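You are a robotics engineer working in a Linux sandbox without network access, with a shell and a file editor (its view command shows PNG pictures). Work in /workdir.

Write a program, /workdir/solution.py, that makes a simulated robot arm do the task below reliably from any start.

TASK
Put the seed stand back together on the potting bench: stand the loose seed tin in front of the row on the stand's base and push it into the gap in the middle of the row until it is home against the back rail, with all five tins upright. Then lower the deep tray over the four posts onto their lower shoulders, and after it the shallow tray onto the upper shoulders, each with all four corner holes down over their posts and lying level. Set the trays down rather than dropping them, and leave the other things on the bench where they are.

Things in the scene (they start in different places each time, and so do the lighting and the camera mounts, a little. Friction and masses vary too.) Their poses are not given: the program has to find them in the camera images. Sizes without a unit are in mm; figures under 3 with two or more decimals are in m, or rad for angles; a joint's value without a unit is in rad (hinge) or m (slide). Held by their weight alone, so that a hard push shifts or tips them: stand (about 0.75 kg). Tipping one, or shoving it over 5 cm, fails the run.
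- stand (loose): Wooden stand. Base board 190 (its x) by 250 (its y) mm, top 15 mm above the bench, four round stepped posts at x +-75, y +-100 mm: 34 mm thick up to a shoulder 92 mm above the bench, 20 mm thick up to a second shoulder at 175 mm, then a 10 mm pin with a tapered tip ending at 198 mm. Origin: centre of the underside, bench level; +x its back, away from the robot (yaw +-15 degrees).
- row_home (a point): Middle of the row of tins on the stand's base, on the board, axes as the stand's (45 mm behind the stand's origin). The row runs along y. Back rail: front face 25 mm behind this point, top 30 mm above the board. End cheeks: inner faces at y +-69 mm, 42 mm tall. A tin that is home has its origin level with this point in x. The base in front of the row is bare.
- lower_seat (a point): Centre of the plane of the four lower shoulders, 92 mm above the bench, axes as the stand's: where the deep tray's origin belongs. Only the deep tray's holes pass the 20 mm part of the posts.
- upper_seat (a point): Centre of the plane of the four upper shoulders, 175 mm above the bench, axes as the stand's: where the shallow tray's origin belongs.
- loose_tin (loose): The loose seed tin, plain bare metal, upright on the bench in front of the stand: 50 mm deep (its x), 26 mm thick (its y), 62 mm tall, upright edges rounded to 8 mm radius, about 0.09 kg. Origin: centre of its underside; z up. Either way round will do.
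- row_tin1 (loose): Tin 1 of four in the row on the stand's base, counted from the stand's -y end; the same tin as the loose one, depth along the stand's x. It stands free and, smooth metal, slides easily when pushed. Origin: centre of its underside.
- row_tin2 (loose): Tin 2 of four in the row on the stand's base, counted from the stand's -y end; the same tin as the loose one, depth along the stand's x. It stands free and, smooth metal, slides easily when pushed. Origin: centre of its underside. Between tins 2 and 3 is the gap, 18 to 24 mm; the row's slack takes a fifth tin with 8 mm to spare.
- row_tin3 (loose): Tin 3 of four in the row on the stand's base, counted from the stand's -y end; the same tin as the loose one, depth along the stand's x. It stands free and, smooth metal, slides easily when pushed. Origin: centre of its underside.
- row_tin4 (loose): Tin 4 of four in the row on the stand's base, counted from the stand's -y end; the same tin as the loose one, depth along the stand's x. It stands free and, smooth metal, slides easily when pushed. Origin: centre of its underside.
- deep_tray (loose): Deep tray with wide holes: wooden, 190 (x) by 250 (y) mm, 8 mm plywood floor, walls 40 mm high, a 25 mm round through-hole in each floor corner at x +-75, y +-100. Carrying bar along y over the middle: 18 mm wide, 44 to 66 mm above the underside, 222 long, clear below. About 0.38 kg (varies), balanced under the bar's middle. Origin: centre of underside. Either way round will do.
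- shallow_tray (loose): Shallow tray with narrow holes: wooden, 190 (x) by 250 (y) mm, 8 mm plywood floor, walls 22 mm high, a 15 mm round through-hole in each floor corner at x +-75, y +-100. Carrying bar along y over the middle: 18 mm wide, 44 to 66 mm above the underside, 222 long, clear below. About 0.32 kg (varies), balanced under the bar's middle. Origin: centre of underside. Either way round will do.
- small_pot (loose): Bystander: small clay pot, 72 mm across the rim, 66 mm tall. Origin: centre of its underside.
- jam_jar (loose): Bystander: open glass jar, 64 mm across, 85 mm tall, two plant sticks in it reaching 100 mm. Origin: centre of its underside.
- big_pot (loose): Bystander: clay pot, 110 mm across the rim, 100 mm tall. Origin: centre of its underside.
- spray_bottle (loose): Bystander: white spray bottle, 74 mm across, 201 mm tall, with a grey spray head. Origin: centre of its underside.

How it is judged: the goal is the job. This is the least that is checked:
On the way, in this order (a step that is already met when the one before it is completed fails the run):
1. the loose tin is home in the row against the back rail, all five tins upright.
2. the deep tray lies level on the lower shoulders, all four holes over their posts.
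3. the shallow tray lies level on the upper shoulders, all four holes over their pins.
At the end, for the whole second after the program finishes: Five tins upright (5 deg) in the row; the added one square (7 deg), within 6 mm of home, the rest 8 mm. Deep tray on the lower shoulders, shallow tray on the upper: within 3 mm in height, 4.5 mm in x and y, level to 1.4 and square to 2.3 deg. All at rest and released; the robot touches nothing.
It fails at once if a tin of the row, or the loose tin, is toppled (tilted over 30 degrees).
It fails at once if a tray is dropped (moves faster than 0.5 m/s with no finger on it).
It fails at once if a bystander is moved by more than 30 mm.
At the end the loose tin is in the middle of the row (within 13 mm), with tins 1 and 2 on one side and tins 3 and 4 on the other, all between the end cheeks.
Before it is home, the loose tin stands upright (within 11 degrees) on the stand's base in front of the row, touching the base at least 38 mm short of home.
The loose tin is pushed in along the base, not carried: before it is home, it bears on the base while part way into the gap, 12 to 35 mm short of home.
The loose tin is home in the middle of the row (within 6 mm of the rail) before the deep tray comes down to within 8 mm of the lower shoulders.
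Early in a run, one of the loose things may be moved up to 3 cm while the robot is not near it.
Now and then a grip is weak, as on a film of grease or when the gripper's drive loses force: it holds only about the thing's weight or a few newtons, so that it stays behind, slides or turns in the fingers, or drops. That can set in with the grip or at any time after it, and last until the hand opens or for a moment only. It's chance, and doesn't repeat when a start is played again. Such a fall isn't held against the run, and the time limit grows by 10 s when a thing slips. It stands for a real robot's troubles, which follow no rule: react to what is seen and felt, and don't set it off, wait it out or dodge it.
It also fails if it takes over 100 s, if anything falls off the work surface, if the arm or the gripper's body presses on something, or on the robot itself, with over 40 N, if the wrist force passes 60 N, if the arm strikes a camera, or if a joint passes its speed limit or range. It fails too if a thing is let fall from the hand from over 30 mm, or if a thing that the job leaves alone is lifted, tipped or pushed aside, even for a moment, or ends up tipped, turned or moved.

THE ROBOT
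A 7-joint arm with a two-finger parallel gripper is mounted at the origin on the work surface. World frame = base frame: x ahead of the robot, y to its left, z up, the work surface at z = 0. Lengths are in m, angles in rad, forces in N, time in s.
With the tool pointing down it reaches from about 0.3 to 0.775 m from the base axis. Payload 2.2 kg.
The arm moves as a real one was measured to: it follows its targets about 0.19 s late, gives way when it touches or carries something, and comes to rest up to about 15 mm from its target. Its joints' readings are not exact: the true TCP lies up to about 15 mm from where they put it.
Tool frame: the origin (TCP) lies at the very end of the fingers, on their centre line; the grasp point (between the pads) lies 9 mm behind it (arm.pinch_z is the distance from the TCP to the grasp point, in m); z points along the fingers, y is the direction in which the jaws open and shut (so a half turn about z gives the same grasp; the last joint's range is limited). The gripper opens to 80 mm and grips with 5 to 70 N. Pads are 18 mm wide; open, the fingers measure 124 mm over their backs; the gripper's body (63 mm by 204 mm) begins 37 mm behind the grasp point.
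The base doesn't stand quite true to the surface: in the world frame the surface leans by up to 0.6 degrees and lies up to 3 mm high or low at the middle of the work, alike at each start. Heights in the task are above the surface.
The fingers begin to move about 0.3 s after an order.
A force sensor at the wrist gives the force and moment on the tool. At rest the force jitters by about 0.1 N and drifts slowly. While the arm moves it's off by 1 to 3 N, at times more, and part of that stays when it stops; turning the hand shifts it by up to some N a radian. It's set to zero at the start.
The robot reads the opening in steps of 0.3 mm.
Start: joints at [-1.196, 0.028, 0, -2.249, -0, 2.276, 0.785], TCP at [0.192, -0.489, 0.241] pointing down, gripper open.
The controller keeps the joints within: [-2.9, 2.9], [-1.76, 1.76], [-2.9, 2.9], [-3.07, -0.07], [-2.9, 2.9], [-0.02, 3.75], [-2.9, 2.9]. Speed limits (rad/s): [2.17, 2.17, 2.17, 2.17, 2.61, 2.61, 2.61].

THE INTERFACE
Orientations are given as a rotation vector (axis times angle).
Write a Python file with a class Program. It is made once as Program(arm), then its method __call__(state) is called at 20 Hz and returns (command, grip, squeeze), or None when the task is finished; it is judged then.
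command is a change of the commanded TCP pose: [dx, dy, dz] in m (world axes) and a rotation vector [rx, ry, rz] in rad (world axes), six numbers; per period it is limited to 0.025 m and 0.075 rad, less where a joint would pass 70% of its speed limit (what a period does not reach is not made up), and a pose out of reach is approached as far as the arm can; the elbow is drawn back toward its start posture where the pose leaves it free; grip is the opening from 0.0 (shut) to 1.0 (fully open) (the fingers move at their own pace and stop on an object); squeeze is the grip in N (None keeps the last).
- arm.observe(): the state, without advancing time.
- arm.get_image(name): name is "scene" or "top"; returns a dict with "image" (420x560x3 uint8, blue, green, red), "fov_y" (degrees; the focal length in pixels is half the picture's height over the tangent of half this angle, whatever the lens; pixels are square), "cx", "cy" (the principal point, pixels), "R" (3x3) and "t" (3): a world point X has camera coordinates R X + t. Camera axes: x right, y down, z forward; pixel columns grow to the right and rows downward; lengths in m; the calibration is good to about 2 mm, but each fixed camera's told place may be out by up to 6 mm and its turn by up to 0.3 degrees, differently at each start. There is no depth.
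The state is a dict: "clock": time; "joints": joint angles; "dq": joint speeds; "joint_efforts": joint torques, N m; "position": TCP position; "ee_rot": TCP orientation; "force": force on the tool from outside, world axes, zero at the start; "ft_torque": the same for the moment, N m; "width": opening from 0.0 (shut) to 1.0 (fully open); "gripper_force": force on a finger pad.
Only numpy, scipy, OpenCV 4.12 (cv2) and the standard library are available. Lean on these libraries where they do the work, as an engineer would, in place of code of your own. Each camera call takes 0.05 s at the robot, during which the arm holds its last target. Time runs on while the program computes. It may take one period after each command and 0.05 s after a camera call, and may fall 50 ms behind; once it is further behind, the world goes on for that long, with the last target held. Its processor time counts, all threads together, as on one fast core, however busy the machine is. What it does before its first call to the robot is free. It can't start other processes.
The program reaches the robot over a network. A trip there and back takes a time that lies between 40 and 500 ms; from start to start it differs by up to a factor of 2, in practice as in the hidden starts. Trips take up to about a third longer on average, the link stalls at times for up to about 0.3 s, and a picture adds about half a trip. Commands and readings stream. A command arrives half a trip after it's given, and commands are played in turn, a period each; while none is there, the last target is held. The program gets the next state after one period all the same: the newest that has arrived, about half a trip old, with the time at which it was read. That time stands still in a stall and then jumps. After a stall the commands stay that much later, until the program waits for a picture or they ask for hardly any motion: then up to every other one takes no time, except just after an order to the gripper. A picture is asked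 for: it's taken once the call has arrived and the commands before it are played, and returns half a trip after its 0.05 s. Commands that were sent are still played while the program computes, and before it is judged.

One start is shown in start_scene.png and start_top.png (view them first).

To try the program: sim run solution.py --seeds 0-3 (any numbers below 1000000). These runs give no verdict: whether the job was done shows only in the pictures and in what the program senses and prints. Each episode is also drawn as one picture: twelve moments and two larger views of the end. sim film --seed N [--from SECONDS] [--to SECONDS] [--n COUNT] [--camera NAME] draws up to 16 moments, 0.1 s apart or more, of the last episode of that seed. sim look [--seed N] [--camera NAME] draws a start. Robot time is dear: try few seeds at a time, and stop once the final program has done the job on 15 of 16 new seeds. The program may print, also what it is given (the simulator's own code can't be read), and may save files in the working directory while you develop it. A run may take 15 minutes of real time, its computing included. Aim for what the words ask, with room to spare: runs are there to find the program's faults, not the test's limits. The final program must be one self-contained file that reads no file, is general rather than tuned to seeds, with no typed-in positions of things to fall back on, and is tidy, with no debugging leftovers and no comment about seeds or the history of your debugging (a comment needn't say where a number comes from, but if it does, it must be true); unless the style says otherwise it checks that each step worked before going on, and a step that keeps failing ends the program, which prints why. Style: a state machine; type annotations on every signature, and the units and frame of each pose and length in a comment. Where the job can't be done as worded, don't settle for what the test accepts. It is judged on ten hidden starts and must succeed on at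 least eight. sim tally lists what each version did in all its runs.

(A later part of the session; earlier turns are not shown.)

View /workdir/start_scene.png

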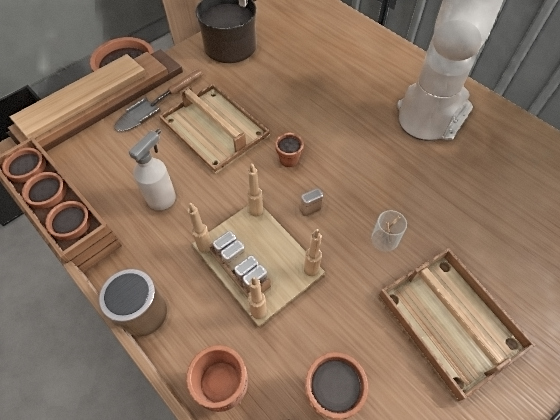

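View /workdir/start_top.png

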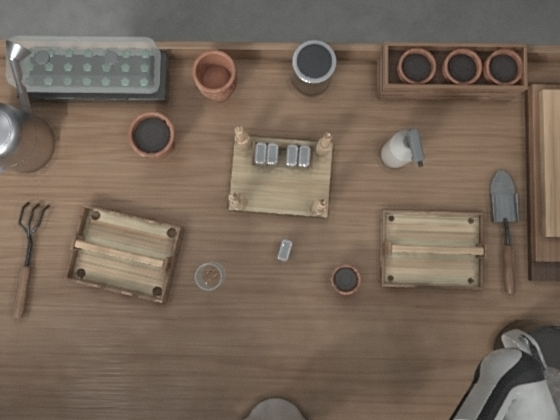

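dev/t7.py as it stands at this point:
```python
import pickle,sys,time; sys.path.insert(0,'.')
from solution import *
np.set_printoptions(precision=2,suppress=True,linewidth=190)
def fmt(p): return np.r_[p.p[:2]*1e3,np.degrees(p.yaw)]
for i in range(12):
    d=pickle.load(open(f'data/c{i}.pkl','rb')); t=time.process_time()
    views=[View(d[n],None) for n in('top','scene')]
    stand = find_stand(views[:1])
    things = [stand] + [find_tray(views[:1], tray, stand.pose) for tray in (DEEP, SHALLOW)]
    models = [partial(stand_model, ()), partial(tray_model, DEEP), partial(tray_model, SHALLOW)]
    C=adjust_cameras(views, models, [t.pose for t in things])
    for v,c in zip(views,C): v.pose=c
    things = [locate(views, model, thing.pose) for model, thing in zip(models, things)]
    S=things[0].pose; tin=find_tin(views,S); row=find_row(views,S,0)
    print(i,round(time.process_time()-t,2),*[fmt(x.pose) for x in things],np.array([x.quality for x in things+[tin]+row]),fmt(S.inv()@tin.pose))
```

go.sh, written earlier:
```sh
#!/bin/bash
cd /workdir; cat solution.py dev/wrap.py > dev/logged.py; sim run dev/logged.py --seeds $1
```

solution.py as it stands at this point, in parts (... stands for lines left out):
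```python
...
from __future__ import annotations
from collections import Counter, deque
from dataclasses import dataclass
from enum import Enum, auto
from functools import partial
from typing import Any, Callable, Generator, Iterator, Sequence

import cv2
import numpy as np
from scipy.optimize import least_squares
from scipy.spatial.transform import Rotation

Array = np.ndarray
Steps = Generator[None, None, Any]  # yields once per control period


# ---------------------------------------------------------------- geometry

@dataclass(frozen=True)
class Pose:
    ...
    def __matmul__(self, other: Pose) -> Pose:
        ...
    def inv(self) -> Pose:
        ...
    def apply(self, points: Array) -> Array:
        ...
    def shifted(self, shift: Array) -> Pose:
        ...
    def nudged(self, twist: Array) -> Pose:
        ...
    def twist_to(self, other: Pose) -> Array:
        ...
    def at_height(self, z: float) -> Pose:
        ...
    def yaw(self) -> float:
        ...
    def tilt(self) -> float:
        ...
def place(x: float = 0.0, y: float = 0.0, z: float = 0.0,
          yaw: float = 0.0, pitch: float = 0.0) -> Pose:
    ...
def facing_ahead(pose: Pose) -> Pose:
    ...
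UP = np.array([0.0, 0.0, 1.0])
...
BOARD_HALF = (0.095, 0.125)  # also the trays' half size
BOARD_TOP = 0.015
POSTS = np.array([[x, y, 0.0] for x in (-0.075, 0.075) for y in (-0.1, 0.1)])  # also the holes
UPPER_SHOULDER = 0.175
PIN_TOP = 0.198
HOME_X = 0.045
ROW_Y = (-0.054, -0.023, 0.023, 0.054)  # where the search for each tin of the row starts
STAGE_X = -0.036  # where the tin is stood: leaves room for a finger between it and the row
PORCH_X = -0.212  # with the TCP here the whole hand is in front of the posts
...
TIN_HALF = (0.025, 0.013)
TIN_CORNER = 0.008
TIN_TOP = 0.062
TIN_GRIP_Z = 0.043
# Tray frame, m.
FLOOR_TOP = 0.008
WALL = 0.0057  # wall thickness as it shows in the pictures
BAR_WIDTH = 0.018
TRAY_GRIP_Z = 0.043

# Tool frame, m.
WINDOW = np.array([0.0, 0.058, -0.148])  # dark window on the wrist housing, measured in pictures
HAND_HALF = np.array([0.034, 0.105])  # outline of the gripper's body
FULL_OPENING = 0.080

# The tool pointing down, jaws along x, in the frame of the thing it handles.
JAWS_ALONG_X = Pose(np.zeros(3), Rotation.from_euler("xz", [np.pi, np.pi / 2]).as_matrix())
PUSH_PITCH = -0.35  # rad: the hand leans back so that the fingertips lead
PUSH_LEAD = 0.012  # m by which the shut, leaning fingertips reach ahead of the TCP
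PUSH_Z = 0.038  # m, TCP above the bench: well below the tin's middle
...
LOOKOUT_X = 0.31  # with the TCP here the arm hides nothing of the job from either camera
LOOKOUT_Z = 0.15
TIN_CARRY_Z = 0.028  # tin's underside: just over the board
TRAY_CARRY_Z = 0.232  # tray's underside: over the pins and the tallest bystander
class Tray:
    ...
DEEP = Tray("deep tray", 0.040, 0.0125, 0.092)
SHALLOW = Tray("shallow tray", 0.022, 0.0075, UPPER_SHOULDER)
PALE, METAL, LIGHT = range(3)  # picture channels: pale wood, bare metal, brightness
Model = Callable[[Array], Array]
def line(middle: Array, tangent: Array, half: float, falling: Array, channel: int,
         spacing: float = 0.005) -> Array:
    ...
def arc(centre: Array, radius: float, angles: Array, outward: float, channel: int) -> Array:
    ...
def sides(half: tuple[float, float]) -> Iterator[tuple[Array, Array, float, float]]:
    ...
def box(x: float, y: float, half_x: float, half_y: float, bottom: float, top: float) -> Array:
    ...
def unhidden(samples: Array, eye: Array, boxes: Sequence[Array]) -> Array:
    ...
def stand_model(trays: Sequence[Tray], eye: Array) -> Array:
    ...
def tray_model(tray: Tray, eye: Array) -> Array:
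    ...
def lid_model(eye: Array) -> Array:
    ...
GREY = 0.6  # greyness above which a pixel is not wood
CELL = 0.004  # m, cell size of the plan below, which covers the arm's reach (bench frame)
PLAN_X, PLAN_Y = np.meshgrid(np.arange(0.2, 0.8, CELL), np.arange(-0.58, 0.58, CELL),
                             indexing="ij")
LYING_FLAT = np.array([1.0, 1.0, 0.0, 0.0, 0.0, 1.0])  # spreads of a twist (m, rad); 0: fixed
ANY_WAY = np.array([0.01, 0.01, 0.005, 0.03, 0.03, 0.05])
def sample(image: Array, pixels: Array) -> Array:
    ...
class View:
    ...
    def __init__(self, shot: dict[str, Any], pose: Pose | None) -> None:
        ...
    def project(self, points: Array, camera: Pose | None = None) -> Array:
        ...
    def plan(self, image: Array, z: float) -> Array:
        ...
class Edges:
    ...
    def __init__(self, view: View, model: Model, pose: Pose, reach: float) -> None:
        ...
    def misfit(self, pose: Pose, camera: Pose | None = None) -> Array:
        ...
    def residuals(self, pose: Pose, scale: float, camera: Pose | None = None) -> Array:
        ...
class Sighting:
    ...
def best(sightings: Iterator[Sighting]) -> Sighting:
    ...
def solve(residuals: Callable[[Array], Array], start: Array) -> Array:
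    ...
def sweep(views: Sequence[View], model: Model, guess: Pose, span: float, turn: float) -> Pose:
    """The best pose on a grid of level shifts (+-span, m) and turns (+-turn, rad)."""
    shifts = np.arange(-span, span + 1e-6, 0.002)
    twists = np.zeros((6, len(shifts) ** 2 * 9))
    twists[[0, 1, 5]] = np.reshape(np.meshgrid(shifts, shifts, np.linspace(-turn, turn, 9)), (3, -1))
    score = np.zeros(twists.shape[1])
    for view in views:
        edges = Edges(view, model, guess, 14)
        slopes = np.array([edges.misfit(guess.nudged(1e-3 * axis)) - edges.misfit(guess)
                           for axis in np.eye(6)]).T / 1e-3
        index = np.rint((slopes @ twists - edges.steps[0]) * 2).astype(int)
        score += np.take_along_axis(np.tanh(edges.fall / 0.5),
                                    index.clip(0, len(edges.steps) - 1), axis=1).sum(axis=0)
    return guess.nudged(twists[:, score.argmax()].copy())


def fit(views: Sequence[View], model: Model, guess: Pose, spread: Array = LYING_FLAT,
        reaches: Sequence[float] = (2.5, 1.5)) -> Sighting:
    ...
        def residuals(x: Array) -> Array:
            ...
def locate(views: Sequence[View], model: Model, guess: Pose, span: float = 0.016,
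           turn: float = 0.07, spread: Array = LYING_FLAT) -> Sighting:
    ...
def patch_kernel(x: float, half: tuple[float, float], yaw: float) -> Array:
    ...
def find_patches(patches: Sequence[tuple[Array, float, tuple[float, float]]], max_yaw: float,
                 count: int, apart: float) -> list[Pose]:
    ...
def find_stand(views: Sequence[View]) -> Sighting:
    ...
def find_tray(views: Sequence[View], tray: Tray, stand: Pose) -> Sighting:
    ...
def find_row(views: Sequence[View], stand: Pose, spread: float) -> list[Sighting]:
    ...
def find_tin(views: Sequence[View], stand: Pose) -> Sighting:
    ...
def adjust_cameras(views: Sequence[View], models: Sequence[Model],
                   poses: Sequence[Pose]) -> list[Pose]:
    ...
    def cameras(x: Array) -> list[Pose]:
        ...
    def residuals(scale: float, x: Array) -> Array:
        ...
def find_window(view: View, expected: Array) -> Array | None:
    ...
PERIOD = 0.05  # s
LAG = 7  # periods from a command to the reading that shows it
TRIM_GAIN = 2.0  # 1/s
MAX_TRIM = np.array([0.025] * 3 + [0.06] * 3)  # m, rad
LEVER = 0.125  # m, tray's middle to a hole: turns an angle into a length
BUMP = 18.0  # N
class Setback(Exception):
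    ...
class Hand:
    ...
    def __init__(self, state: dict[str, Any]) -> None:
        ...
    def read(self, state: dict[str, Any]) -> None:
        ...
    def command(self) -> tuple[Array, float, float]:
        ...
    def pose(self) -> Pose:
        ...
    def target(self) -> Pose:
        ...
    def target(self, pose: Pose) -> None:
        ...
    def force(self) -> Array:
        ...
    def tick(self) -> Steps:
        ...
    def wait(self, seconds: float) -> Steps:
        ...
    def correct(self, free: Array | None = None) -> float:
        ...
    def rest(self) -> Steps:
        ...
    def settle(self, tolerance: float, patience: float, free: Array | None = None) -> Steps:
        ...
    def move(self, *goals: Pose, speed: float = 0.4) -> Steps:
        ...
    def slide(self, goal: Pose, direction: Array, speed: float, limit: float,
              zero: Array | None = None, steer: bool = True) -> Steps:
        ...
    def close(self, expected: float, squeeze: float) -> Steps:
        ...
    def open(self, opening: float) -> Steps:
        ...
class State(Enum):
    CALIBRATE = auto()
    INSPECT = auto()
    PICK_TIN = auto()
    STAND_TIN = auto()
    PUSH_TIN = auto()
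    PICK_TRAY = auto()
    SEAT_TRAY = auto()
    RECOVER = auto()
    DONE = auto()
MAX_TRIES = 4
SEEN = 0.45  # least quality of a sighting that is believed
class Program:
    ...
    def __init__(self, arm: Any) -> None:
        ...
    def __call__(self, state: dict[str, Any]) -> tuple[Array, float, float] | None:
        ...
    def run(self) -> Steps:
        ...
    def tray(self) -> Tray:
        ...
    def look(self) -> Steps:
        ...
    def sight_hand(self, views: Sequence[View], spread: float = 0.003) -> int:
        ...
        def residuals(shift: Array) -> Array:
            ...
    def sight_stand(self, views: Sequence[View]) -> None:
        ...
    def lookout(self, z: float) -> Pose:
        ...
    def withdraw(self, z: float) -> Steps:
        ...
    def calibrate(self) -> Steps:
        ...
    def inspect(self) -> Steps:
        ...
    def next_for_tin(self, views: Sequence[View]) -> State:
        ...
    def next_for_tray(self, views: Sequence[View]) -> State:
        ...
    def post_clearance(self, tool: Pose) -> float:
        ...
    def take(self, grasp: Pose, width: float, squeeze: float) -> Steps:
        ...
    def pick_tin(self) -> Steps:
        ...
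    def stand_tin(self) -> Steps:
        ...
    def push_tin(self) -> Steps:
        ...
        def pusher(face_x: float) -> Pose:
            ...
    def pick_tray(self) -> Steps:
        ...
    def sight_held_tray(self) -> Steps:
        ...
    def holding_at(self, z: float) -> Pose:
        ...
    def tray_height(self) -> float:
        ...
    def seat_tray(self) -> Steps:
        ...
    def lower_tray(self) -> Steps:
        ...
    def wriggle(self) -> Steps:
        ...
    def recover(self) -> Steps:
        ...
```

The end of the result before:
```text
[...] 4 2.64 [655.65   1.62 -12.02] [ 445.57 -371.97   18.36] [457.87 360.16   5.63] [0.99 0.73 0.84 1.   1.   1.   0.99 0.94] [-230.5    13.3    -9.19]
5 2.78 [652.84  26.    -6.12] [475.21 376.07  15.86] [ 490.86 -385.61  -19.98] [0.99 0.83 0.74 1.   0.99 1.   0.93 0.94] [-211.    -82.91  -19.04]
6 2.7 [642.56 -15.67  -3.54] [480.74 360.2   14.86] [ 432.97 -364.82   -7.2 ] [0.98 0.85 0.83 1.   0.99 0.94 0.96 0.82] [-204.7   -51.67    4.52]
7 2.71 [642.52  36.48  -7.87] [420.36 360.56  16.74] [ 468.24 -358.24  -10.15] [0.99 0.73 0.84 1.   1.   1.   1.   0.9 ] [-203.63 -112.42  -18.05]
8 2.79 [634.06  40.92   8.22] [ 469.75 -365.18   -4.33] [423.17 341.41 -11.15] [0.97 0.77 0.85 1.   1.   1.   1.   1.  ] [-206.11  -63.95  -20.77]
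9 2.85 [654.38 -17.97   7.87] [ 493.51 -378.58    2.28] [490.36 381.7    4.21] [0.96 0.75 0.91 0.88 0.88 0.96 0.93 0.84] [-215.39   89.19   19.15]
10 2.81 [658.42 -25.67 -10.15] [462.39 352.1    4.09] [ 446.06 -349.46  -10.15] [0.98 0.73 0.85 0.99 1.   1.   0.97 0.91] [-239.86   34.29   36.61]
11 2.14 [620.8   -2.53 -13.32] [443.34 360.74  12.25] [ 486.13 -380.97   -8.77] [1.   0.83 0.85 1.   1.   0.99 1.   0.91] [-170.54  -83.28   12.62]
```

```bash
cd /workdir; python3 - <<'E'
s=open('solution.py').read()
s=s.replace("index = np.rint((slopes @ twists - edges.steps[0]) * 2).astype(int)","index = np.rint((cv2.gemm(slopes, twists, 1, None, 0) - edges.steps[0]) * 2).astype(int)")
s=s.replace("Array = np.ndarray\n","cv2.setNumThreads(1)  # processor time is charged for all threads together\n\nArray = np.ndarray\n")
open('solution.py','w').write(s)
E
python3 dev/t7.py | cut -c1-30 | head -4; OMP_NUM_THREADS=1 python3 -m cProfile -s tottime dev/t7.py | sed -n 13,32p
cat solution.py > dev/touch.py; cat >> dev/touch.py <<'E'
_B=Program
class Program(_B):
    def run(s):
        h=s.hand; yield from s.calibrate(); print(h.clock,'offset',h.offset)
        h.opening=0
        for x in (.32,):
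            yield from h.move(place(x,0,.02)@JAWS_ALONG_X); yield from h.rest()
            print((yield from h.slide(place(x,0,-.03)@JAWS_ALONG_X,-UP,.015,2.5)))
            v=yield from s.look(); print(h.pose.p,h.force,h.offset); print(s.sight_hand(v,.01),h.offset,h.pose.p)
        yield from h.move(place(.32,0,.1)@JAWS_ALONG_X)
E
sim run dev/touch.py --seeds 2-3
```

```text
0 0.92 [644.7  -23.63 -14.09] 
1 0.92 [637.99  42.05  12.84] 
2 0.87 [627.23 -16.32 -11.66] 
3 0.87 [622.59 -25.19   2.38] 
         3649049 function calls (3629680 primitive calls) in 16.822 seconds

   Ordered by: internal time

   ncalls  tottime  percall  cumtime  percall filename:lineno(function)
     1500    5.080    0.003    5.080    0.003 {filter2D}
      504    0.982    0.002    1.011    0.002 _shape_base_impl.py:61(take_along_axis)
    67906    0.673    0.000    0.673    0.000 {method 'reduce' of 'numpy.ufunc' objects}
      336    0.579    0.002    4.319    0.013 solution.py:331(sweep)
    38621    0.558    0.000    0.558    0.000 solution.py:264(project)
      504    0.507    0.001    0.507    0.001 {gemm}
    27366    0.476    0.000    0.653    0.000 _index_tricks_impl.py:344(__getitem__)
    41040    0.420    0.000    0.420    0.000 {method 'astype' of 'numpy.ndarray' objects}
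     1584    0.362    0.000    3.237    0.002 solution.py:279(__init__)
     5160    0.343    0.000    0.354    0.000 _methods.py:98(_clip)
    25204    0.304    0.000    0.304    0.000 {Rodrigues}
    40205    0.266    0.000    0.266    0.000 solution.py:46(apply)
     3228    0.266    0.000    0.266    0.000 {remap}
    27257    0.261    0.000    1.133    0.000 solution.py:310(residuals)
     1500    0.245    0.000    0.511    0.000 solution.py:371(patch_kernel)
seed 2: ran (9.58 s, 0.92 s of it while the program computed)
  peaks (forces smoothed over 0.04 s; joint_speed as a share of its limit): {'wrist_N': 5.15, 'joint_speed': 0.58}
  printed:
    3.775 offset [-0.00439632  0.00159643  0.00239837]
    True
    [0.32153304 0.00051533 0.01788983] [-2.14430323  0.04156039  5.06150476] [-0.00439632  0.00159643  0.00239837]
    2 [-0.00481858  0.00101477  0.00404415] [ 3.21110773e-01 -6.63260579e-05  1.95356096e-02]
seed 3: ran (11.0 s, 0.62 s of it while the program computed)
  peaks (forces smoothed over 0.04 s; joint_speed as a share of its limit): {'wrist_N': 10.33, 'joint_speed': 0.58}
  printed:
    3.85 offset [-0.0030178  -0.00093693  0.00182659]
    True
    [0.32019942 0.00065445 0.00230225] [-4.65501373 -0.68736829  8.88053551] [-0.0030178  -0.00093693  0.00182659]
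    2 [-0.00280624 -0.00191642  0.00367845] [ 0.32041098 -0.00032503  0.00415411]
seed 2 drawn, picture: /workdir/pics/film_16_2.png
seed 3 drawn, picture: /workdir/pics/film_16_3.png
2 run
```

```bash
cd /workdir; sed -i 's/0.058, -0.148/0.058, -0.152/' solution.py; dev/go.sh 0
```

```text
seed 0: ran (84.85 s, 2.21 s of it while the program computed)
  peaks (forces smoothed over 0.04 s; joint_speed as a share of its limit): {'wrist_N': 5.73, 'joint_speed': 0.6}
  printed:
      0.0 CALIBRATE
      3.8    hand 2 [-2.2 -1.7 -1.6]
      3.8 calibrate stand [644.7 -23.6 -14.1] thing [-206.2  -84.1    0.     0.     0.    22.1] gap -0.1 -> PICK_TIN
      3.8 PICK_TIN
      6.3    hand 2 [-2.4 -0.9 -1.4]
      7.6    settle 0.5s [-0.8  0.5 -0.8] [-0.1 -0.4 -0.5] trim [ 4.8 -0.8 -3.6]
      8.4   tin in hand [ 2.  -1.1 42.3 -0.2  0.1  0.6] clear 21
      8.4 STAND_TIN
     11.2    settle 0.9s [-2.3  1.9  2.6] [ 0.2 -0.1  0. ] trim [-3.   4.4  8. ]
     14.5    settle 1.5s [-1.9  0.7  0.5] [0.1 0.  0. ] trim [0.3 0.5 0.5]
     15.5    contact v 0.02 short 24.4 dF [-0.  -0.6  2.3] at(stand) [-36.2  -2.2  59.8]
     17.7 INSPECT
     18.6    hand 2 [-2.3 -2.  -1.6]
     18.6 inspect stand [644.7 -23.7 -14.1] thing [-41.3   0.8  15.    0.    0.    1. ] gap -0.1 -> PUSH_TIN
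     18.6 PUSH_TIN
     22.4    hand 2 [-2.3 -2.4 -1.9]
     23.1    settle 0.6s [-1.6 -0.8 -0.9] [-0.5 -0.3  0.1] trim [-0.8  0.1 -3.1]
     28.2    contact v 0.012 short 22.7 dF [-3.9  0.5  1.8] at(stand) [10.3 -0.1 37.3]
     29.9 INSPECT
     31.0    hand 2 [-2.3 -2.1 -1.8]
     31.0    tin home [44.6  2.  -1.7] 0.62 [ 44.7 -52.7   0.7] [ 44.6 -26.2   6. ] [44.7 27.5 -1.4] [44.2 53.6 -0.5]
     31.0 inspect stand [645.8 -23.8 -14.1] thing [ -86.6 -362.5    0.     0.     0.    33.3] gap 0.6 -> PICK_TRAY
     31.0 PICK_TRAY
     35.3    hand 2 [-0.5  2.  -2.2]
     37.1    settle 0.3s [ 1.  -0.3  0.7] [ 0.1 -0.2  0. ] trim [ 4.4 -5.8 -3.5]
     38.1 SEAT_TRAY
     42.8    held change [-4.  -0.3 -0.   0.4  0.1  0.3]
     46.1    settle 1.9s [-0.8 -0.1 12.1] [ 0.1 -0.1  0.3] trim [-5.1  2.1 -3.5]
     49.2    contact v 0.025 short 37.6 dF [-2.2  0.3  5.4] at(stand) [  5.4  -0.9 137. ]
     51.8 INSPECT
     52.8    on seat? deep tray [ 2.1 -3.3 -0.2 -0.2  0.   0.1] 0.61
     52.8 inspect stand [645.6 -21.7 -14.3] thing [-263.3  318.5    0.     0.     0.     9.6] gap 0.6 -> PICK_TRAY
     52.8 PICK_TRAY
     56.7    hand 2 [-2.5 -2.  -3.5]
     58.5    settle 0.3s [-0.4 -0.7  1.1] [ 0.1 -0.4 -0. ] trim [ 3.   6.1 -3.5]
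     59.5 SEAT_TRAY
    60.1 s, SEAT_TRAY: it slipped out of the fingers.
     60.1 RECOVER
     62.9 INSPECT
     63.8 inspect stand [645.2 -21.9 -14.5] thing [-262.1  320.3    0.     0.     0.     9. ] gap 0.6 -> PICK_TRAY
     63.8 PICK_TRAY
     66.3    hand 2 [-2.7 -1.9 -3.6]
     68.7    settle 0.9s [-1.4 -1.2 -0.8] [-0.1  0.   0.1] trim [ 1.2  5.3 -3.9]
     69.6 SEAT_TRAY
     74.7    held change [-0.8  8.1  0.1  1.1  0.3  0.1]
     78.0    settle 1.9s [-1.   0.2 13. ] [-0.  -0.  -0.2] trim [-4.  -1.2 -3.9]
     80.0    contact v 0.025 short 36.0 dF [ 1.7 -0.7  5.2] at(stand) [  0.7  -7.2 218.9]
     82.6 INSPECT
     83.4    on seat? shallow tray [-1.7 -2.  -0.4 -0.1  0.   0.4] 0.82
     83.4 inspect stand [645.2 -22.  -14.4] thing [-261.7  320.7    0.     0.     0.     8.9] gap 0.6 -> DONE
    Done after 83.4 s: tin home, both trays seated.
    saved 0
seed 0 drawn, picture: /workdir/pics/film_17_0.png
1 run
```

View /workdir/pics/film_17_0.png

```bash
cd /workdir; cat > dev/lg.py <<'E'
import pickle,sys,numpy as np
np.set_printoptions(precision=1,suppress=True,linewidth=200)
L=pickle.load(open(f'data/r{sys.argv[1]}.pkl','rb'))['log']; a,b,k=float(sys.argv[2]),float(sys.argv[3]),int(sys.argv[4])
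for r in [r for r in L if a<=r[0]<=b][::k]: print('%.2f'%r[0],r[2]*1e3,'e',r[9][:3]*1e3,np.degrees(r[9][3:]),'F',r[4],'M',np.round(r[5]*100).astype(int),'w %.1f %.0f'%(r[6]*1e3,r[7]),'trim',r[8][:3]*1e3)
E
python3 dev/lg.py 0 14.4 17 3; echo; python3 dev/lg.py 0 23 29 5; echo; python3 dev/lg.py 0 42.8 51 4; echo; python3 dev/lg.py 0 58.4 60.5 2; echo;  python3 dev/lg.py 0 68.6 72 3
```

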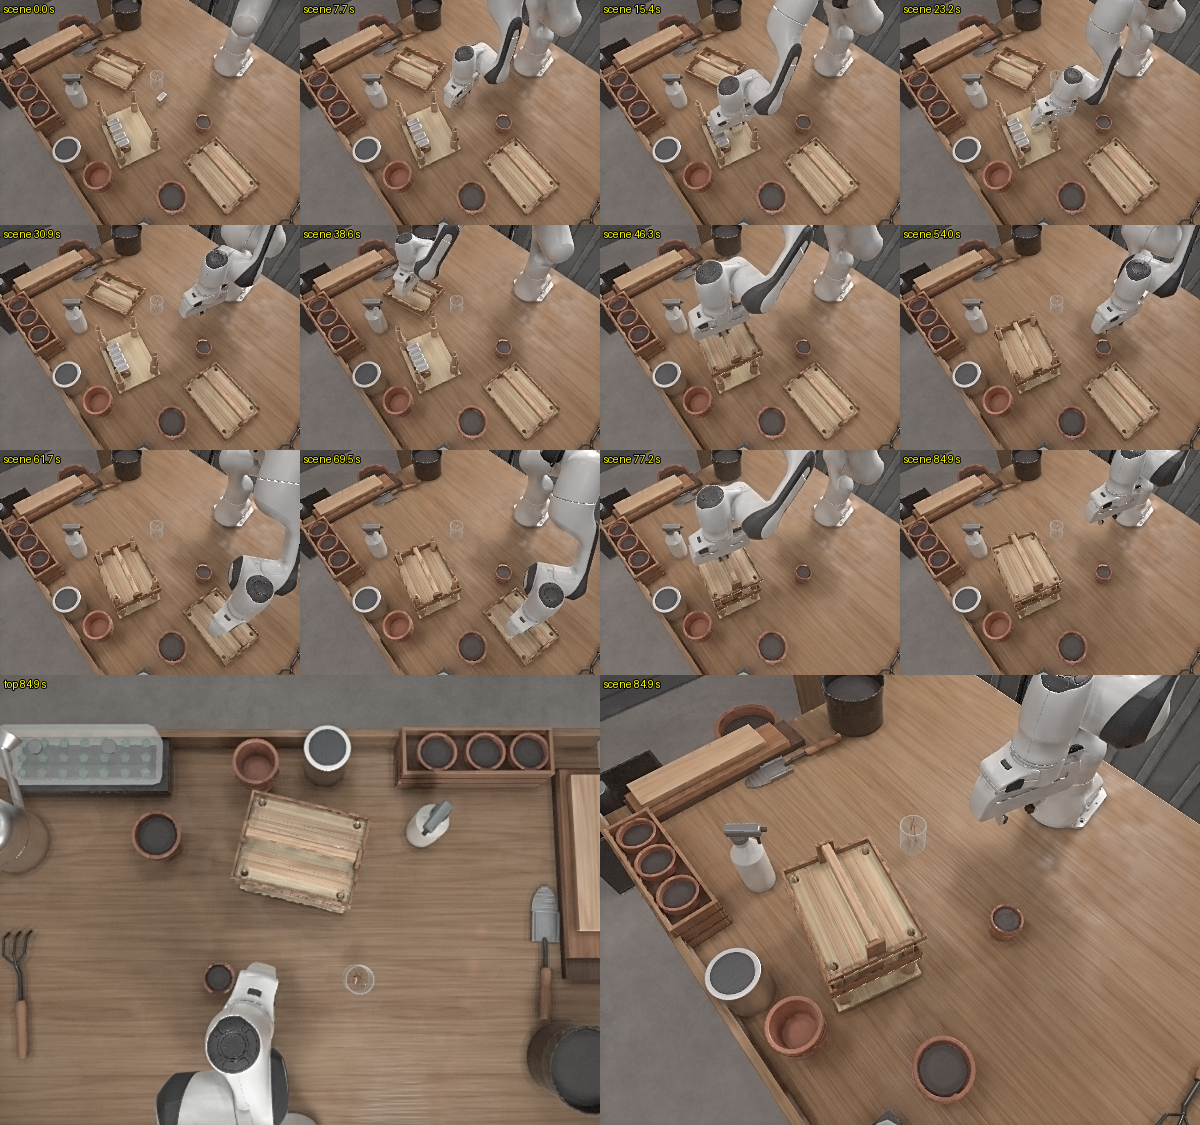

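```text
14.42 [613.4 -17.3  69.9] e [-1.9  0.7  0.5] [0.1 0.  0. ] F [-1.4 -1.8 -0.7] M [-11   5   3] w 49.5 30 trim [0.3 0.5 0.5]
14.56 [613.4 -17.3  69.8] e [-1.9  0.7 -2.5] [ 0.1 -0.   0. ] F [-1.4 -2.2 -0.7] M [-11   5   2] w 49.5 30 trim [-0.3  0.7  0.5]
14.71 [613.4 -17.3  69.8] e [-1.9  0.7 -5.5] [ 0. -0.  0.] F [-1.3 -2.1 -0.9] M [-11   5   3] w 49.5 30 trim [-0.8  1.   0.5]
14.87 [613.1 -17.2  69.2] e [-1.6  0.6 -7.9] [ 0.  -0.1  0. ] F [-1.5 -2.1 -0.9] M [-11   4   3] w 49.5 30 trim [-1.3  1.2  0.5]
15.02 [612.1 -17.2  66.9] e [-0.6  0.6 -8.5] [ 0.  -0.3  0. ] F [-1.6 -2.3 -1. ] M [-11   4   3] w 49.5 30 trim [-1.6  1.3  0.5]
15.17 [610.7 -17.2  63.8] e [ 0.8  0.6 -8.5] [ 0.  -0.6  0. ] F [-1.7 -2.  -0.8] M [-12   3   3] w 49.5 30 trim [-1.5  1.5  0.5]
15.31 [609.5 -17.1  61. ] e [ 2.   0.5 -8.7] [ 0.  -0.8  0. ] F [-1.4 -2.3 -0.9] M [-12   2   3] w 49.5 30 trim [-1.1  1.7  0.5]
15.47 [609.1 -16.9  59.8] e [  2.4   0.3 -10.4] [-0.  -0.9 -0. ] F [-1.4 -2.5  1.6] M [-15   6   2] w 49.5 30 trim [-0.3  1.8  0.5]
15.62 [609.1 -16.9  59.7] e [ 2.5  0.3 -3. ] [-0.  -0.9 -0. ] F [-1.6 -2.5  2.6] M [-15  11   3] w 49.5 30 trim [-0.3  1.8  0.5]
15.77 [609.1 -16.9  59.8] e [ 2.4  0.3 -3. ] [-0.  -0.9 -0. ] F [-2.2 -2.6  2.6] M [-16  26   3] w 49.5 30 trim [-0.3  1.8  0.5]
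15.92 [609.1 -16.9  59.8] e [ 2.4  0.3 -3. ] [-0.  -0.9 -0. ] F [-2.4 -2.5  2.4] M [-16  28   4] w 49.5 30 trim [-0.3  1.8  0.5]
16.06 [609.1 -16.6  59.7] e [ 2.4  0.  -2.9] [-0.  -0.9 -0. ] F [-1.1 -2.3 -0.3] M [-11   3   3] w 59.3 0 trim [-0.3  1.8  0.5]
16.21 [609.1 -16.4  59.7] e [ 2.4 -0.1  7.7] [-0.  -0.9 -0. ] F [-1.4 -2.3 -0.2] M [-11   1   3] w 63.9 0 trim [-0.3  1.8  0.5]
16.37 [609.1 -16.4  59.7] e [ 2.  -0.1 28.4] [-0.  -0.9 -0. ] F [-1.3 -2.3  0. ] M [-11   4   2] w 64.1 0 trim [-0.3  1.8  0.5]
16.52 [610.8 -16.5  62.1] e [-15.2   4.   42.1] [-0.  -0.7 -0.1] F [-1.5 -1.8 -0.7] M [-12   5   3] w 64.1 0 trim [-0.3  1.8  0.5]
16.67 [615.2 -16.6  72.6] e [-53.7  12.8  37.4] [ 0.   0.2 -0.1] F [-1.2 -1.9 -0.1] M [-12   2   3] w 64.1 0 trim [-0.3  1.8  0.5]
16.82 [616.  -15.7  87.1] e [-101.2   23.9   30.3] [-0.   0.6 -0.3] F [ 0.1 -2.2  0.2] M [-13  -5   2] w 64.1 0 trim [-0.3  1.8  0.5]
16.97 [600.9 -11.1  98.6] e [-139.1   32.8   27.3] [-0.2  0.3 -0.6] F [-0.3 -2.9  0.4] M [-15 -10   1] w 64.1 0 trim [-0.3  1.8  0.5]

23.00 [554.8   0.1  39.4] e [-1.6 -0.7 -1.4] [-0.6 -0.4  0.1] F [-1.3 -2.2 -0.1] M [ 3 53 -1] w 0.5 0 trim [-0.7  0.2 -3. ]
23.25 [554.8   0.2  37.6] e [ 4.8 -2.4  0.4] [-0.2 -0.1  0. ] F [-1.3 -2.  -0.2] M [ 5 56 -1] w 0.5 0 trim [-0.9 -0.5 -3.2]
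23.51 [555.1  -1.2  37.1] e [11.3 -2.7  0.9] [ 0.1 -0.  -0. ] F [-1.3 -1.9 -0.3] M [ 4 58 -1] w 0.5 0 trim [-1.  -0.7 -2.8]
23.75 [559.5  -2.4  38.8] e [13.7 -3.2 -0.8] [ 0.2  0.4 -0.1] F [-1.7 -2.  -0.3] M [ 4 59 -1] w 0.5 0 trim [-0.9 -0.5 -2.8]
24.01 [567.   -4.2  39.8] e [13.  -3.  -1.8] [ 0.3  0.9 -0.2] F [-1.5 -2.1 -0.2] M [ 5 58  0] w 0.5 0 trim [-0.9 -0.5 -3.5]
24.06 [568.5  -4.9  39.8] e [12.9 -2.7 -1.8] [ 0.4  1.  -0.2] F [-1.3 -2.1 -0.8] M [ 5 58  0] w 0.5 0 trim [-0.9 -0.5 -3.7]
24.50 [577.3  -7.6  38.4] e [10.8 -1.7 -0.4] [ 0.3  1.3 -0.2] F [-1.7 -2.4 -0.1] M [ 6 66 -1] w 0.5 0 trim [-0.8 -0.  -4.1]
24.76 [578.8  -7.7  38.1] e [16.2 -3.4 -0.1] [ 0.2  1.2 -0.2] F [-2.2 -1.8 -0.2] M [ 6 65 -1] w 0.5 0 trim [-0.7  0.3 -4.2]
25.00 [583.4  -8.4  38.2] e [18.3 -4.3 -0.2] [ 0.2  0.5 -0.1] F [-1.7 -2.2 -0.5] M [ 6 62  0] w 0.5 0 trim [-0.6  0.5 -4.2]
25.26 [590.7 -10.3  38.4] e [17.8 -4.2 -0.4] [ 0.1 -0.1  0. ] F [-1.5 -2.4 -0.2] M [ 5 62  0] w 0.5 0 trim [-0.6  0.7 -4.4]
25.50 [597.4 -11.8  38.5] e [17.8 -4.4 -0.5] [ 0.1 -0.4  0.1] F [-1.4 -1.9 -0. ] M [ 5 60 -1] w 0.5 0 trim [-0.6  0.8 -4.6]
25.76 [604.5 -13.4  38.4] e [17.6 -4.5 -0.4] [ 0.  -0.5  0.1] F [-1.6 -1.8  0.4] M [ 5 60  0] w 0.5 0 trim [-0.6  0.8 -4.8]
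26.01 [611.2 -15.   38.1] e [17.7 -4.5 -0.1] [-0.  -0.4  0.1] F [-2.4 -2.1  0.6] M [ 8 72  0] w 0.5 1 trim [-0.6  0.7 -4.9]
26.25 [617.2 -16.4  37.8] e [18.5 -4.8  0.2] [-0.  -0.2  0. ] F [-1.8 -2.1  0.1] M [ 5 65  0] w 0.5 0 trim [-0.6  0.7 -4.9]
26.51 [624.4 -18.4  37.8] e [18.1 -4.6  0.2] [ 0.  0. -0.] F [-1.8 -2.   0.1] M [ 5 65 -1] w 0.5 0 trim [-0.6  0.6 -4.8]
26.76 [631.  -20.2  37.7] e [18.2 -4.5  0.3] [ 0.   0.2 -0. ] F [-2.  -2.4 -0.3] M [ 6 68 -1] w 0.5 0 trim [-0.6  0.6 -4.7]
26.92 [635.  -21.2  37.8] e [18.  -4.4  0.2] [ 0.1  0.2 -0. ] F [-2.  -1.9 -0.2] M [ 6 68  0] w 0.5 0 trim [-0.6  0.7 -4.6]
27.26 [644.4 -23.7  37.9] e [10.3 -2.4  0.1] [ 0.1  0.1 -0. ] F [-1.4 -1.8 -0.4] M [ 6 63 -1] w 0.5 0 trim [-0.6  0.7 -4.5]
27.51 [649.6 -25.   37.8] e [ 8.1 -1.8  0.2] [0.1 0.1 0. ] F [-1.2 -1.7  0.3] M [ 5 62 -1] w 0.5 0 trim [-0.6  0.8 -4.5]
27.76 [652.2 -25.6  37.5] e [ 8.4 -2.   0.5] [0.1 0.  0. ] F [-1.8 -1.9 -0.2] M [ 3 65 -2] w 0.5 0 trim [-0.5  0.9 -4.3]
28.00 [654.6 -26.3  37.4] e [ 9.  -2.   0.6] [ 0.1 -0.1  0. ] F [-3.9 -1.8  0.9] M [ 9 97 -2] w 0.5 1 trim [-0.5  1.  -4. ]
28.25 [654.7 -26.3  37.3] e [ 9.8 -2.2  1. ] [-0.  -0.4  0. ] F [-5.7 -1.7  1.7] M [  8 126  -5] w 0.5 2 trim [-0.5  1.1 -3.8]
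28.42 [654.9 -26.3  37.4] e [-18.8   4.8   7.6] [-0.  -0.2  0. ] F [-6.  -1.4  1.5] M [ 10 131  -4] w 0.5 2 trim [-0.5  1.1 -3.8]
28.75 [655.7 -26.4  37.3] e [-69.7  17.4  22.9] [ 0.6  2.2 -0. ] F [-4.5 -1.9  0.9] M [  6 107  -4] w 0.5 2 trim [-0.5  1.1 -3.8]
29.00 [649.5 -25.1  35. ] e [-140.8   35.5   50.3] [ 1.7  6.3 -0.1] F [ 0.3 -2.6 -0. ] M [-2 46 -1] w 0.5 0 trim [-0.5  1.1 -3.8]

42.81 [649.2 -32.5 271.6] e [0.9 6.2 8.5] [ 0.3  1.1 -0.4] F [-1.  -2.  -3.3] M [-10   7   2] w 17.6 65 trim [ 3.8 -4.4 -3.5]
43.00 [649.4 -32.5 271.7] e [0.7 6.2 3.5] [ 0.3  1.  -0.4] F [-1.3 -2.3 -3. ] M [-12  10   2] w 17.6 65 trim [ 2.5 -1.8 -3.5]
43.21 [650.7 -30.8 268.9] e [-0.6  4.4  1.2] [ 0.3  0.7 -0.4] F [-1.1 -2.2 -3. ] M [-10   5   2] w 17.6 65 trim [ 2.   0.3 -3.5]
43.40 [650.3 -28.6 263.4] e [-0.2  2.2  1.8] [ 0.3  0.3 -0.4] F [-1.  -2.3 -3.2] M [-9  4  3] w 17.6 65 trim [ 1.8  1.5 -3.5]
43.61 [649.8 -27.1 258.2] e [0.3 0.8 1.9] [ 0.3 -0.2 -0.3] F [-1.4 -2.3 -3.1] M [-9  3  2] w 17.6 65 trim [ 1.9  2.  -3.5]
43.81 [649.3 -26.7 253.9] e [0.7 0.4 1.3] [ 0.4 -0.6 -0.2] F [-1.2 -2.3 -2.9] M [-9  1  2] w 17.6 65 trim [ 2.1  2.2 -3.5]
44.01 [648.8 -26.8 249.7] e [1.2 0.5 1.7] [ 0.4 -1.  -0.1] F [-1.2 -2.4 -3. ] M [-10   0   2] w 17.6 65 trim [ 2.4  2.3 -3.5]
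44.21 [648.4 -26.8 246.6] e [1.7 0.5 1.9] [ 0.3 -1.2 -0. ] F [-1.2 -2.2 -3.3] M [-10  -1   2] w 17.6 65 trim [ 3.   2.5 -3.5]
44.41 [648.5 -26.7 244.6] e [1.5 0.4 3.9] [ 0.2 -1.3  0.1] F [-1.7 -2.2 -3.3] M [-11   1   3] w 17.6 65 trim [ 3.7  2.7 -3.5]
44.60 [650.5 -26.5 242.2] e [-0.5  0.1  6.3] [ 0.1 -1.   0.2] F [-1.2 -2.2 -3.2] M [-10   1   3] w 17.6 65 trim [ 3.8  2.7 -3.5]
44.81 [652.6 -26.3 241.6] e [-2.5 -0.1  6.9] [-0.  -0.5  0.2] F [-1.3 -2.1 -3.2] M [-11   2   2] w 17.6 65 trim [ 3.   2.8 -3.5]
45.01 [653.8 -26.1 241. ] e [-3.8 -0.2  7.4] [-0.1 -0.   0.3] F [-1.1 -2.3 -3.1] M [-12   2   3] w 17.6 65 trim [ 1.7  2.7 -3.5]
45.20 [654.1 -26.  239.9] e [-4.1 -0.3  8.6] [-0.1  0.2  0.3] F [-1.2 -2.5 -3.3] M [-11   5   2] w 17.6 65 trim [ 0.1  2.6 -3.5]
45.41 [653.9 -26.  238.7] e [-3.8 -0.3  9.8] [-0.   0.2  0.3] F [-1.2 -2.1 -3.2] M [-11   5   3] w 17.6 65 trim [-1.5  2.5 -3.5]
45.60 [653.3 -26.1 237.7] e [-3.2 -0.3 10.8] [-0.   0.2  0.3] F [-1.1 -2.  -3.2] M [-12   5   3] w 17.6 65 trim [-2.9  2.3 -3.5]
45.81 [652.6 -26.1 236.7] e [-2.5 -0.2 11.7] [0.  0.1 0.3] F [-1.3 -2.2 -3.1] M [-11   4   2] w 17.6 65 trim [-4.   2.2 -3.5]
46.01 [651.6 -26.2 236.3] e [-1.6 -0.2 12.2] [ 0.  -0.   0.3] F [-1.2 -1.9 -3.2] M [-11   3   3] w 17.6 65 trim [-4.8  2.2 -3.5]
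46.20 [650.6 -26.2 236.4] e [-0.5 -0.1  9.8] [ 0.1 -0.1  0.3] F [-1.2 -2.3 -3.2] M [-11   3   3] w 17.6 65 trim [-5.2  2.1 -3.5]
46.40 [649.7 -26.2 236.6] e [ 0.4 -0.1  4.6] [ 0.1 -0.1  0.3] F [-1.3 -1.9 -3.2] M [-11   5   2] w 17.6 65 trim [-5.2  2.  -3.5]
46.61 [649.1 -26.2 235.3] e [ 1.  -0.2  0.9] [0.1 0.  0.3] F [-1.  -2.3 -3.2] M [-10   4   3] w 17.6 65 trim [-4.9  2.  -3.5]
46.80 [647.9 -26.1 231.7] e [ 2.2 -0.2 -0.5] [0.1 0.1 0.3] F [-1.2 -2.  -3. ] M [-10   4   2] w 17.6 65 trim [-4.2  1.9 -3.5]
47.01 [646.5 -26.1 227.8] e [ 3.6 -0.2 -1.6] [0.1 0.1 0.2] F [-1.3 -2.  -3.4] M [-10   5   2] w 17.6 65 trim [-3.   1.8 -3.5]
47.21 [645.3 -26.2 224.7] e [ 4.7 -0.2 -3.5] [0.  0.1 0.1] F [-1.4 -1.9 -3.3] M [-10   5   2] w 17.6 65 trim [-1.3  1.7 -3.5]
47.41 [645.3 -26.2 221. ] e [ 4.8 -0.1 -4.7] [-0.   0.1  0. ] F [-1.2 -2.  -2.8] M [-10   5   2] w 17.6 65 trim [ 0.7  1.7 -3.5]
47.61 [647.1 -26.2 217.7] e [ 3.  -0.1 -8.3] [-0.   0.4 -0.1] F [-1.  -2.  -2.3] M [-19 -16   6] w 17.6 65 trim [ 1.1  1.7 -3.5]
47.80 [647.6 -26.3 212.1] e [  2.4  -0.  -14.6] [-0.   0.3 -0.2] F [-0.8 -2.2 -3. ] M [-14  -7   7] w 17.6 65 trim [ 1.1  1.7 -3.5]
48.01 [648.2 -26.3 204.5] e [  1.8  -0.1 -19.1] [-0.1  0.1 -0.2] F [-1.4 -1.9 -2.9] M [-11   4   2] w 17.6 65 trim [ 1.1  1.7 -3.5]
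48.20 [649.3 -26.2 193.9] e [  0.8  -0.1 -20.5] [-0.1  0.1 -0.2] F [-0.9 -2.1 -3. ] M [-10   4   3] w 17.6 65 trim [ 1.1  1.7 -3.5]
48.41 [649.5 -26.2 180.5] e [  0.5  -0.1 -19. ] [-0.1  0.1 -0.2] F [-0.7 -1.7 -3.3] M [-11   4   2] w 17.6 65 trim [ 1.1  1.7 -3.5]
48.60 [649.5 -26.2 168.9] e [  0.5  -0.2 -19.4] [-0.1  0.1 -0.2] F [-1.2 -2.6 -3.1] M [-11   4   3] w 17.6 65 trim [ 1.1  1.7 -3.5]
48.81 [649.5 -26.1 156.6] e [  0.6  -0.2 -17.2] [-0.2  0.1 -0.2] F [-1.6 -2.1 -3.4] M [-10   5   2] w 17.6 65 trim [ 1.1  1.7 -3.5]
49.01 [649.4 -26.  144.8] e [  0.7  -0.3 -10.1] [-0.2  0.1 -0.2] F [-0.9 -2.4 -2.8] M [-11   3   3] w 17.6 65 trim [ 1.1  1.7 -3.5]
49.20 [650.4 -26.  137. ] e [-0.3 -0.4 -7.3] [-0.2  0.3 -0.2] F [-2.6 -1.8  1.4] M [-12   5   1] w 17.6 65 trim [ 1.1  1.7 -3.5]
49.41 [650.9 -26.  136.7] e [-0.9 -0.4 -7.7] [-0.2  0.5 -0.2] F [-3.1 -2.1  2.1] M [-12  12   2] w 17.6 65 trim [ 1.1  1.7 -3.5]
49.61 [651.3 -25.9 136.2] e [-1.3 -0.4 -7.2] [-0.2  0.7 -0.2] F [-3.5 -1.8  4.1] M [-14  16   2] w 17.6 65 trim [ 1.1  1.7 -3.5]
49.81 [651.3 -25.9 135.6] e [-1.2 -0.5 -6.5] [-0.2  0.7 -0.2] F [-1.  -2.3  0.3] M [-11   7   2] w 20.4 0 trim [ 1.1  1.7 -3.5]
50.01 [650.4 -26.  129.7] e [-0.3 -0.3 -0.7] [-0.2  0.4 -0.2] F [-1.  -1.9 -0.2] M [-10   6   3] w 39.0 0 trim [ 1.1  1.7 -3.5]
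50.21 [650.2 -26.1 128. ] e [-0.1 -0.2 12. ] [-0.2  0.4 -0.2] F [-1.1 -2.1  0.3] M [-10   6   3] w 49.8 0 trim [ 1.1  1.7 -3.5]
50.40 [650.3 -26.1 128.1] e [-0.3 -0.2 42.6] [-0.2  0.4 -0.2] F [-1.  -2.  -0.2] M [-10   7   2] w 50.0 0 trim [ 1.1  1.7 -3.5]
50.61 [654.3 -26.2 138.7] e [-27.5   5.9  48.3] [-0.1  1.3 -0.2] F [-1.6 -1.5 -0.6] M [-11   7   2] w 50.0 0 trim [ 1.1  1.7 -3.5]
50.73 [655.9 -26.3 156.1] e [-84.   19.9  30.9] [ 0.1  1.8 -0.1] F [-1.2 -1.8  0.1] M [-12  11   3] w 50.0 0 trim [ 1.1  1.7 -3.5]

58.42 [469.2 352.3  45. ] e [ 0.  -0.5 -2. ] [ 0.2 -0.6 -0. ] F [-0.9 -1.9 -0.1] M [-10   1   3] w 64.1 0 trim [ 3.1  6.2 -3.6]
58.52 [469.6 352.5  41.9] e [-0.4 -0.7  1.1] [ 0.1 -0.4 -0. ] F [-1.4 -2.3 -0.3] M [-9  1  3] w 64.1 0 trim [ 3.   6.1 -3.5]
58.61 [470.1 352.8  41.3] e [-0.9 -1.   1.7] [ 0.  -0.3 -0. ] F [-1.2 -2.1 -0. ] M [-9  3  2] w 64.1 0 trim [ 3.   6.1 -3.5]
58.72 [470.7 353.2  41.5] e [-1.5 -1.4  1.5] [-0.1 -0.1 -0. ] F [-1.2 -1.9 -0.2] M [-9  3  2] w 64.1 0 trim [ 3.   6.1 -3.5]
58.81 [471.  353.4  41.7] e [-1.8 -1.6  1.3] [-0.1 -0.  -0. ] F [-1.  -1.9 -0.1] M [-9  2  2] w 64.1 0 trim [ 3.   6.1 -3.5]
58.91 [471.1 353.5  41.7] e [-1.9 -1.7  1.3] [-0.1 -0.  -0. ] F [-0.9 -1.9 -0.3] M [-9  4  2] w 64.1 0 trim [ 3.   6.1 -3.5]
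59.02 [471.1 353.5  41.6] e [-1.9 -1.7  1.4] [-0.1 -0.  -0. ] F [-1.  -1.9  0. ] M [-9  3  3] w 57.8 0 trim [ 3.   6.1 -3.5]
59.11 [471.1 353.5  41.6] e [-1.9 -1.7  1.4] [-0.1 -0.  -0. ] F [-1.3 -2.  -0.2] M [-9  4  2] w 49.3 0 trim [ 3.   6.1 -3.5]
59.22 [471.1 353.5  41.6] e [-1.9 -1.7  1.4] [-0.1 -0.  -0. ] F [-1.1 -2.  -0.1] M [-9  3  3] w 38.5 0 trim [ 3.   6.1 -3.5]
59.31 [471.1 353.5  41.6] e [-1.9 -1.7  1.4] [-0.1 -0.  -0. ] F [-1.  -2.  -0.1] M [-9  3  2] w 29.4 0 trim [ 3.   6.1 -3.5]
59.41 [471.5 353.4  41.6] e [-2.3 -1.6  1.4] [-0.1  0.  -0. ] F [-0.1 -1.9 -0.6] M [ -8 -16   3] w 19.4 0 trim [ 3.   6.1 -3.5]
59.52 [471.6 353.3  41.7] e [-2.4 -1.5  7. ] [-0.1  0.1 -0. ] F [-1.  -2.3 -0.5] M [-16 -11   2] w 17.6 65 trim [ 3.   6.1 -3.5]
59.61 [471.7 353.4  41.7] e [-2.5 -1.7 22.4] [-0.1  0.1 -0.1] F [-0.9 -2.  -1.3] M [ -5 -23   8] w 17.6 34 trim [ 3.   6.1 -3.5]
59.72 [471.7 353.5  41.7] e [-2.5 -1.7 45.5] [-0.1  0.1 -0.1] F [-1.  -2.1 -1.7] M [-14 -18   5] w 17.9 24 trim [ 3.   6.1 -3.5]
59.82 [472.1 354.   42.3] e [-2.9 -2.2 73.4] [-0.2  0.2 -0.1] F [-1.8 -2.5 -2.5] M [-22  -8   2] w 17.9 24 trim [ 3.   6.1 -3.5]
59.91 [473.9 355.4  46.5] e [ -4.7  -3.6 100.9] [-0.5  0.5 -0. ] F [-1.3 -2.4 -3.6] M [-15   2   2] w 17.9 24 trim [ 3.   6.1 -3.5]
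60.02 [476.4 357.1  60.6] e [ -7.2  -5.3 119.5] [-0.6  0.8 -0. ] F [-1.4 -1.9 -4.2] M [-13  13   2] w 17.6 24 trim [ 3.   6.1 -3.5]
60.12 [479.1 358.7  85.1] e [0. 0. 0.] [0. 0. 0.] F [-0.9 -2.9 -2.1] M [-12   5   2] w 5.0 0 trim [ 3.   6.1 -3.5]
60.22 [482.1 360.2 119.1] e [ -3.   -1.5 -34. ] [0.  0.2 0. ] F [-1.  -1.  -0.4] M [-10   3   3] w 0.5 0 trim [ 3.   6.1 -3.5]
60.32 [483.5 360.8 156.3] e [ -4.3  -2.  -71.2] [0.  0.3 0.1] F [-0.5 -1.6  2.5] M [-12   8   2] w 0.5 0 trim [ 3.   6.1 -3.5]
60.41 [484.3 362.  176.2] e [ -5.2  -3.3 -91.1] [-0.6  1.2  0.1] F [-1.  -1.9  6.3] M [-2 -5  2] w 0.5 0 trim [ 3.   6.1 -3.5]

68.64 [472.8 354.9  43.9] e [-1.4 -1.2 -0.9] [-0.1 -0.   0.1] F [-1.  -2.2 -0.1] M [-11   3   3] w 64.1 0 trim [ 1.3  5.4 -3.8]
68.80 [472.8 354.8  43.5] e [-1.3 -1.1 -0.5] [-0.1  0.   0.1] F [-1.  -2.3 -0.1] M [-10   4   3] w 64.1 0 trim [ 1.2  5.3 -3.9]
68.95 [472.7 354.7  43.1] e [-1.2 -1.  -0.1] [-0.1  0.   0.1] F [-1.3 -2.4  0. ] M [-9  5  2] w 64.1 0 trim [ 1.2  5.3 -3.9]
69.09 [472.6 354.7  42.9] e [-1.2 -1.   0.1] [-0.   0.   0.1] F [-1.4 -2.1  0.1] M [-10   4   2] w 64.1 0 trim [ 1.2  5.3 -3.9]
69.25 [472.6 354.6  42.9] e [-1.2 -1.   0.1] [-0.   0.   0.1] F [-1.4 -2.2 -0.2] M [-10   3   2] w 53.3 0 trim [ 1.2  5.3 -3.9]
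69.40 [472.6 354.6  42.9] e [-1.2 -0.9  0.1] [-0.   0.   0.1] F [-1.3 -2.2  0. ] M [-10   4   3] w 38.5 0 trim [ 1.2  5.3 -3.9]
69.55 [472.8 354.6  42.9] e [-1.3 -0.9  0.1] [-0.   0.   0.1] F [-0.5 -2.  -0.3] M [-7 -5 -1] w 23.6 0 trim [ 1.2  5.3 -3.9]
69.70 [473.2 354.5  42.9] e [-1.8 -0.9  5.8] [-0.1  0.1  0.1] F [-1.4 -2.8  0.1] M [-29 -13   2] w 17.6 65 trim [ 1.2  5.3 -3.9]
69.85 [473.2 354.5  42.8] e [-1.8 -0.8 32. ] [-0.   0.1  0.1] F [-1.9 -2.8  0.4] M [-25  -7   1] w 17.6 65 trim [ 1.2  5.3 -3.9]
69.99 [473.4 354.7  43.1] e [-2.  -1.  72.5] [-0.1  0.2  0.1] F [-1.4 -2.5 -2.7] M [-22  -5  -1] w 17.6 65 trim [ 1.2  5.3 -3.9]
70.15 [475.8 356.5  51.2] e [ -4.4  -2.8 112.6] [-0.4  0.6  0.1] F [-0.8 -2.  -5.9] M [-11   3   2] w 17.6 65 trim [ 1.2  5.3 -3.9]
70.30 [479.  358.5  80.9] e [ -7.6  -4.9 130.9] [-0.3  0.7  0.1] F [-1.3 -2.3 -5.1] M [-12   5   2] w 17.6 65 trim [ 1.2  5.3 -3.9]
70.45 [482.1 360.3 130.5] e [-10.7  -6.6 121.8] [-0.2  0.8  0.1] F [-1.2 -1.4 -3.7] M [-9  1  2] w 17.6 65 trim [ 1.2  5.3 -3.9]
70.59 [482.5 360.4 182.5] e [ -9.3 -10.5  95.4] [-0.2  1.   0.1] F [-0.3 -2.2 -3. ] M [-10   2   3] w 17.6 65 trim [ 1.2  5.3 -3.9]
70.74 [480.7 359.2 230.3] e [  0.6 -26.5  52.7] [-0.2  1.2 -0.3] F [-1.5 -1.8 -2.5] M [-11   6   1] w 17.6 65 trim [ 1.2  5.3 -3.9]
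70.90 [479.6 355.8 263.6] e [ 15.1 -51.6  19.3] [-0.3  1.4 -0.7] F [-0.9 -1.2 -2.2] M [-2 14  3] w 17.6 65 trim [ 1.2  5.3 -3.9]
71.05 [484.9 344.3 274.5] e [ 27.2 -77.6   8.4] [-0.2  1.6 -0.7] F [-1.8 -1.3 -3. ] M [ 1 19  2] w 17.6 65 trim [ 1.2  5.3 -3.9]
71.20 [499.3 320.1 273.1] e [ 33.3 -96.8   9.8] [ 0.2  1.5 -0.9] F [-1.4 -1.  -4.5] M [ 3 15  3] w 17.6 65 trim [ 1.2  5.3 -3.9]
71.35 [518.5 282.4 269.8] e [  35.9 -105.8   13.1] [ 0.6  1.2 -1. ] F [-1.3  0.2 -4.1] M [-2  9  3] w 17.6 65 trim [ 1.2  5.3 -3.9]
71.50 [539.8 237.1 268.9] e [  36.8 -107.9   14.1] [ 0.8  1.  -1. ] F [-0.5 -1.8 -2.6] M [-6  5  2] w 17.6 65 trim [ 1.2  5.3 -3.9]
71.65 [558.9 188.  269.2] e [  38.8 -103.9   13.7] [ 0.8  0.9 -1. ] F [-0.7 -1.8 -3.9] M [-8  2  3] w 17.6 65 trim [ 1.2  5.3 -3.9]
71.80 [574.8 138.1 270.8] e [ 41.9 -94.4  12.1] [ 0.6  1.  -0.8] F [-2.3 -2.9 -3.6] M [-15  10   2] w 17.6 65 trim [ 1.2  5.3 -3.9]
71.94 [590.6  94.2 273.5] e [ 41.4 -83.3   9.4] [ 0.5  1.3 -0.5] F [-1.1 -2.6 -3.5] M [-17   8   2] w 17.6 65 trim [ 1.2  5.3 -3.9]
```

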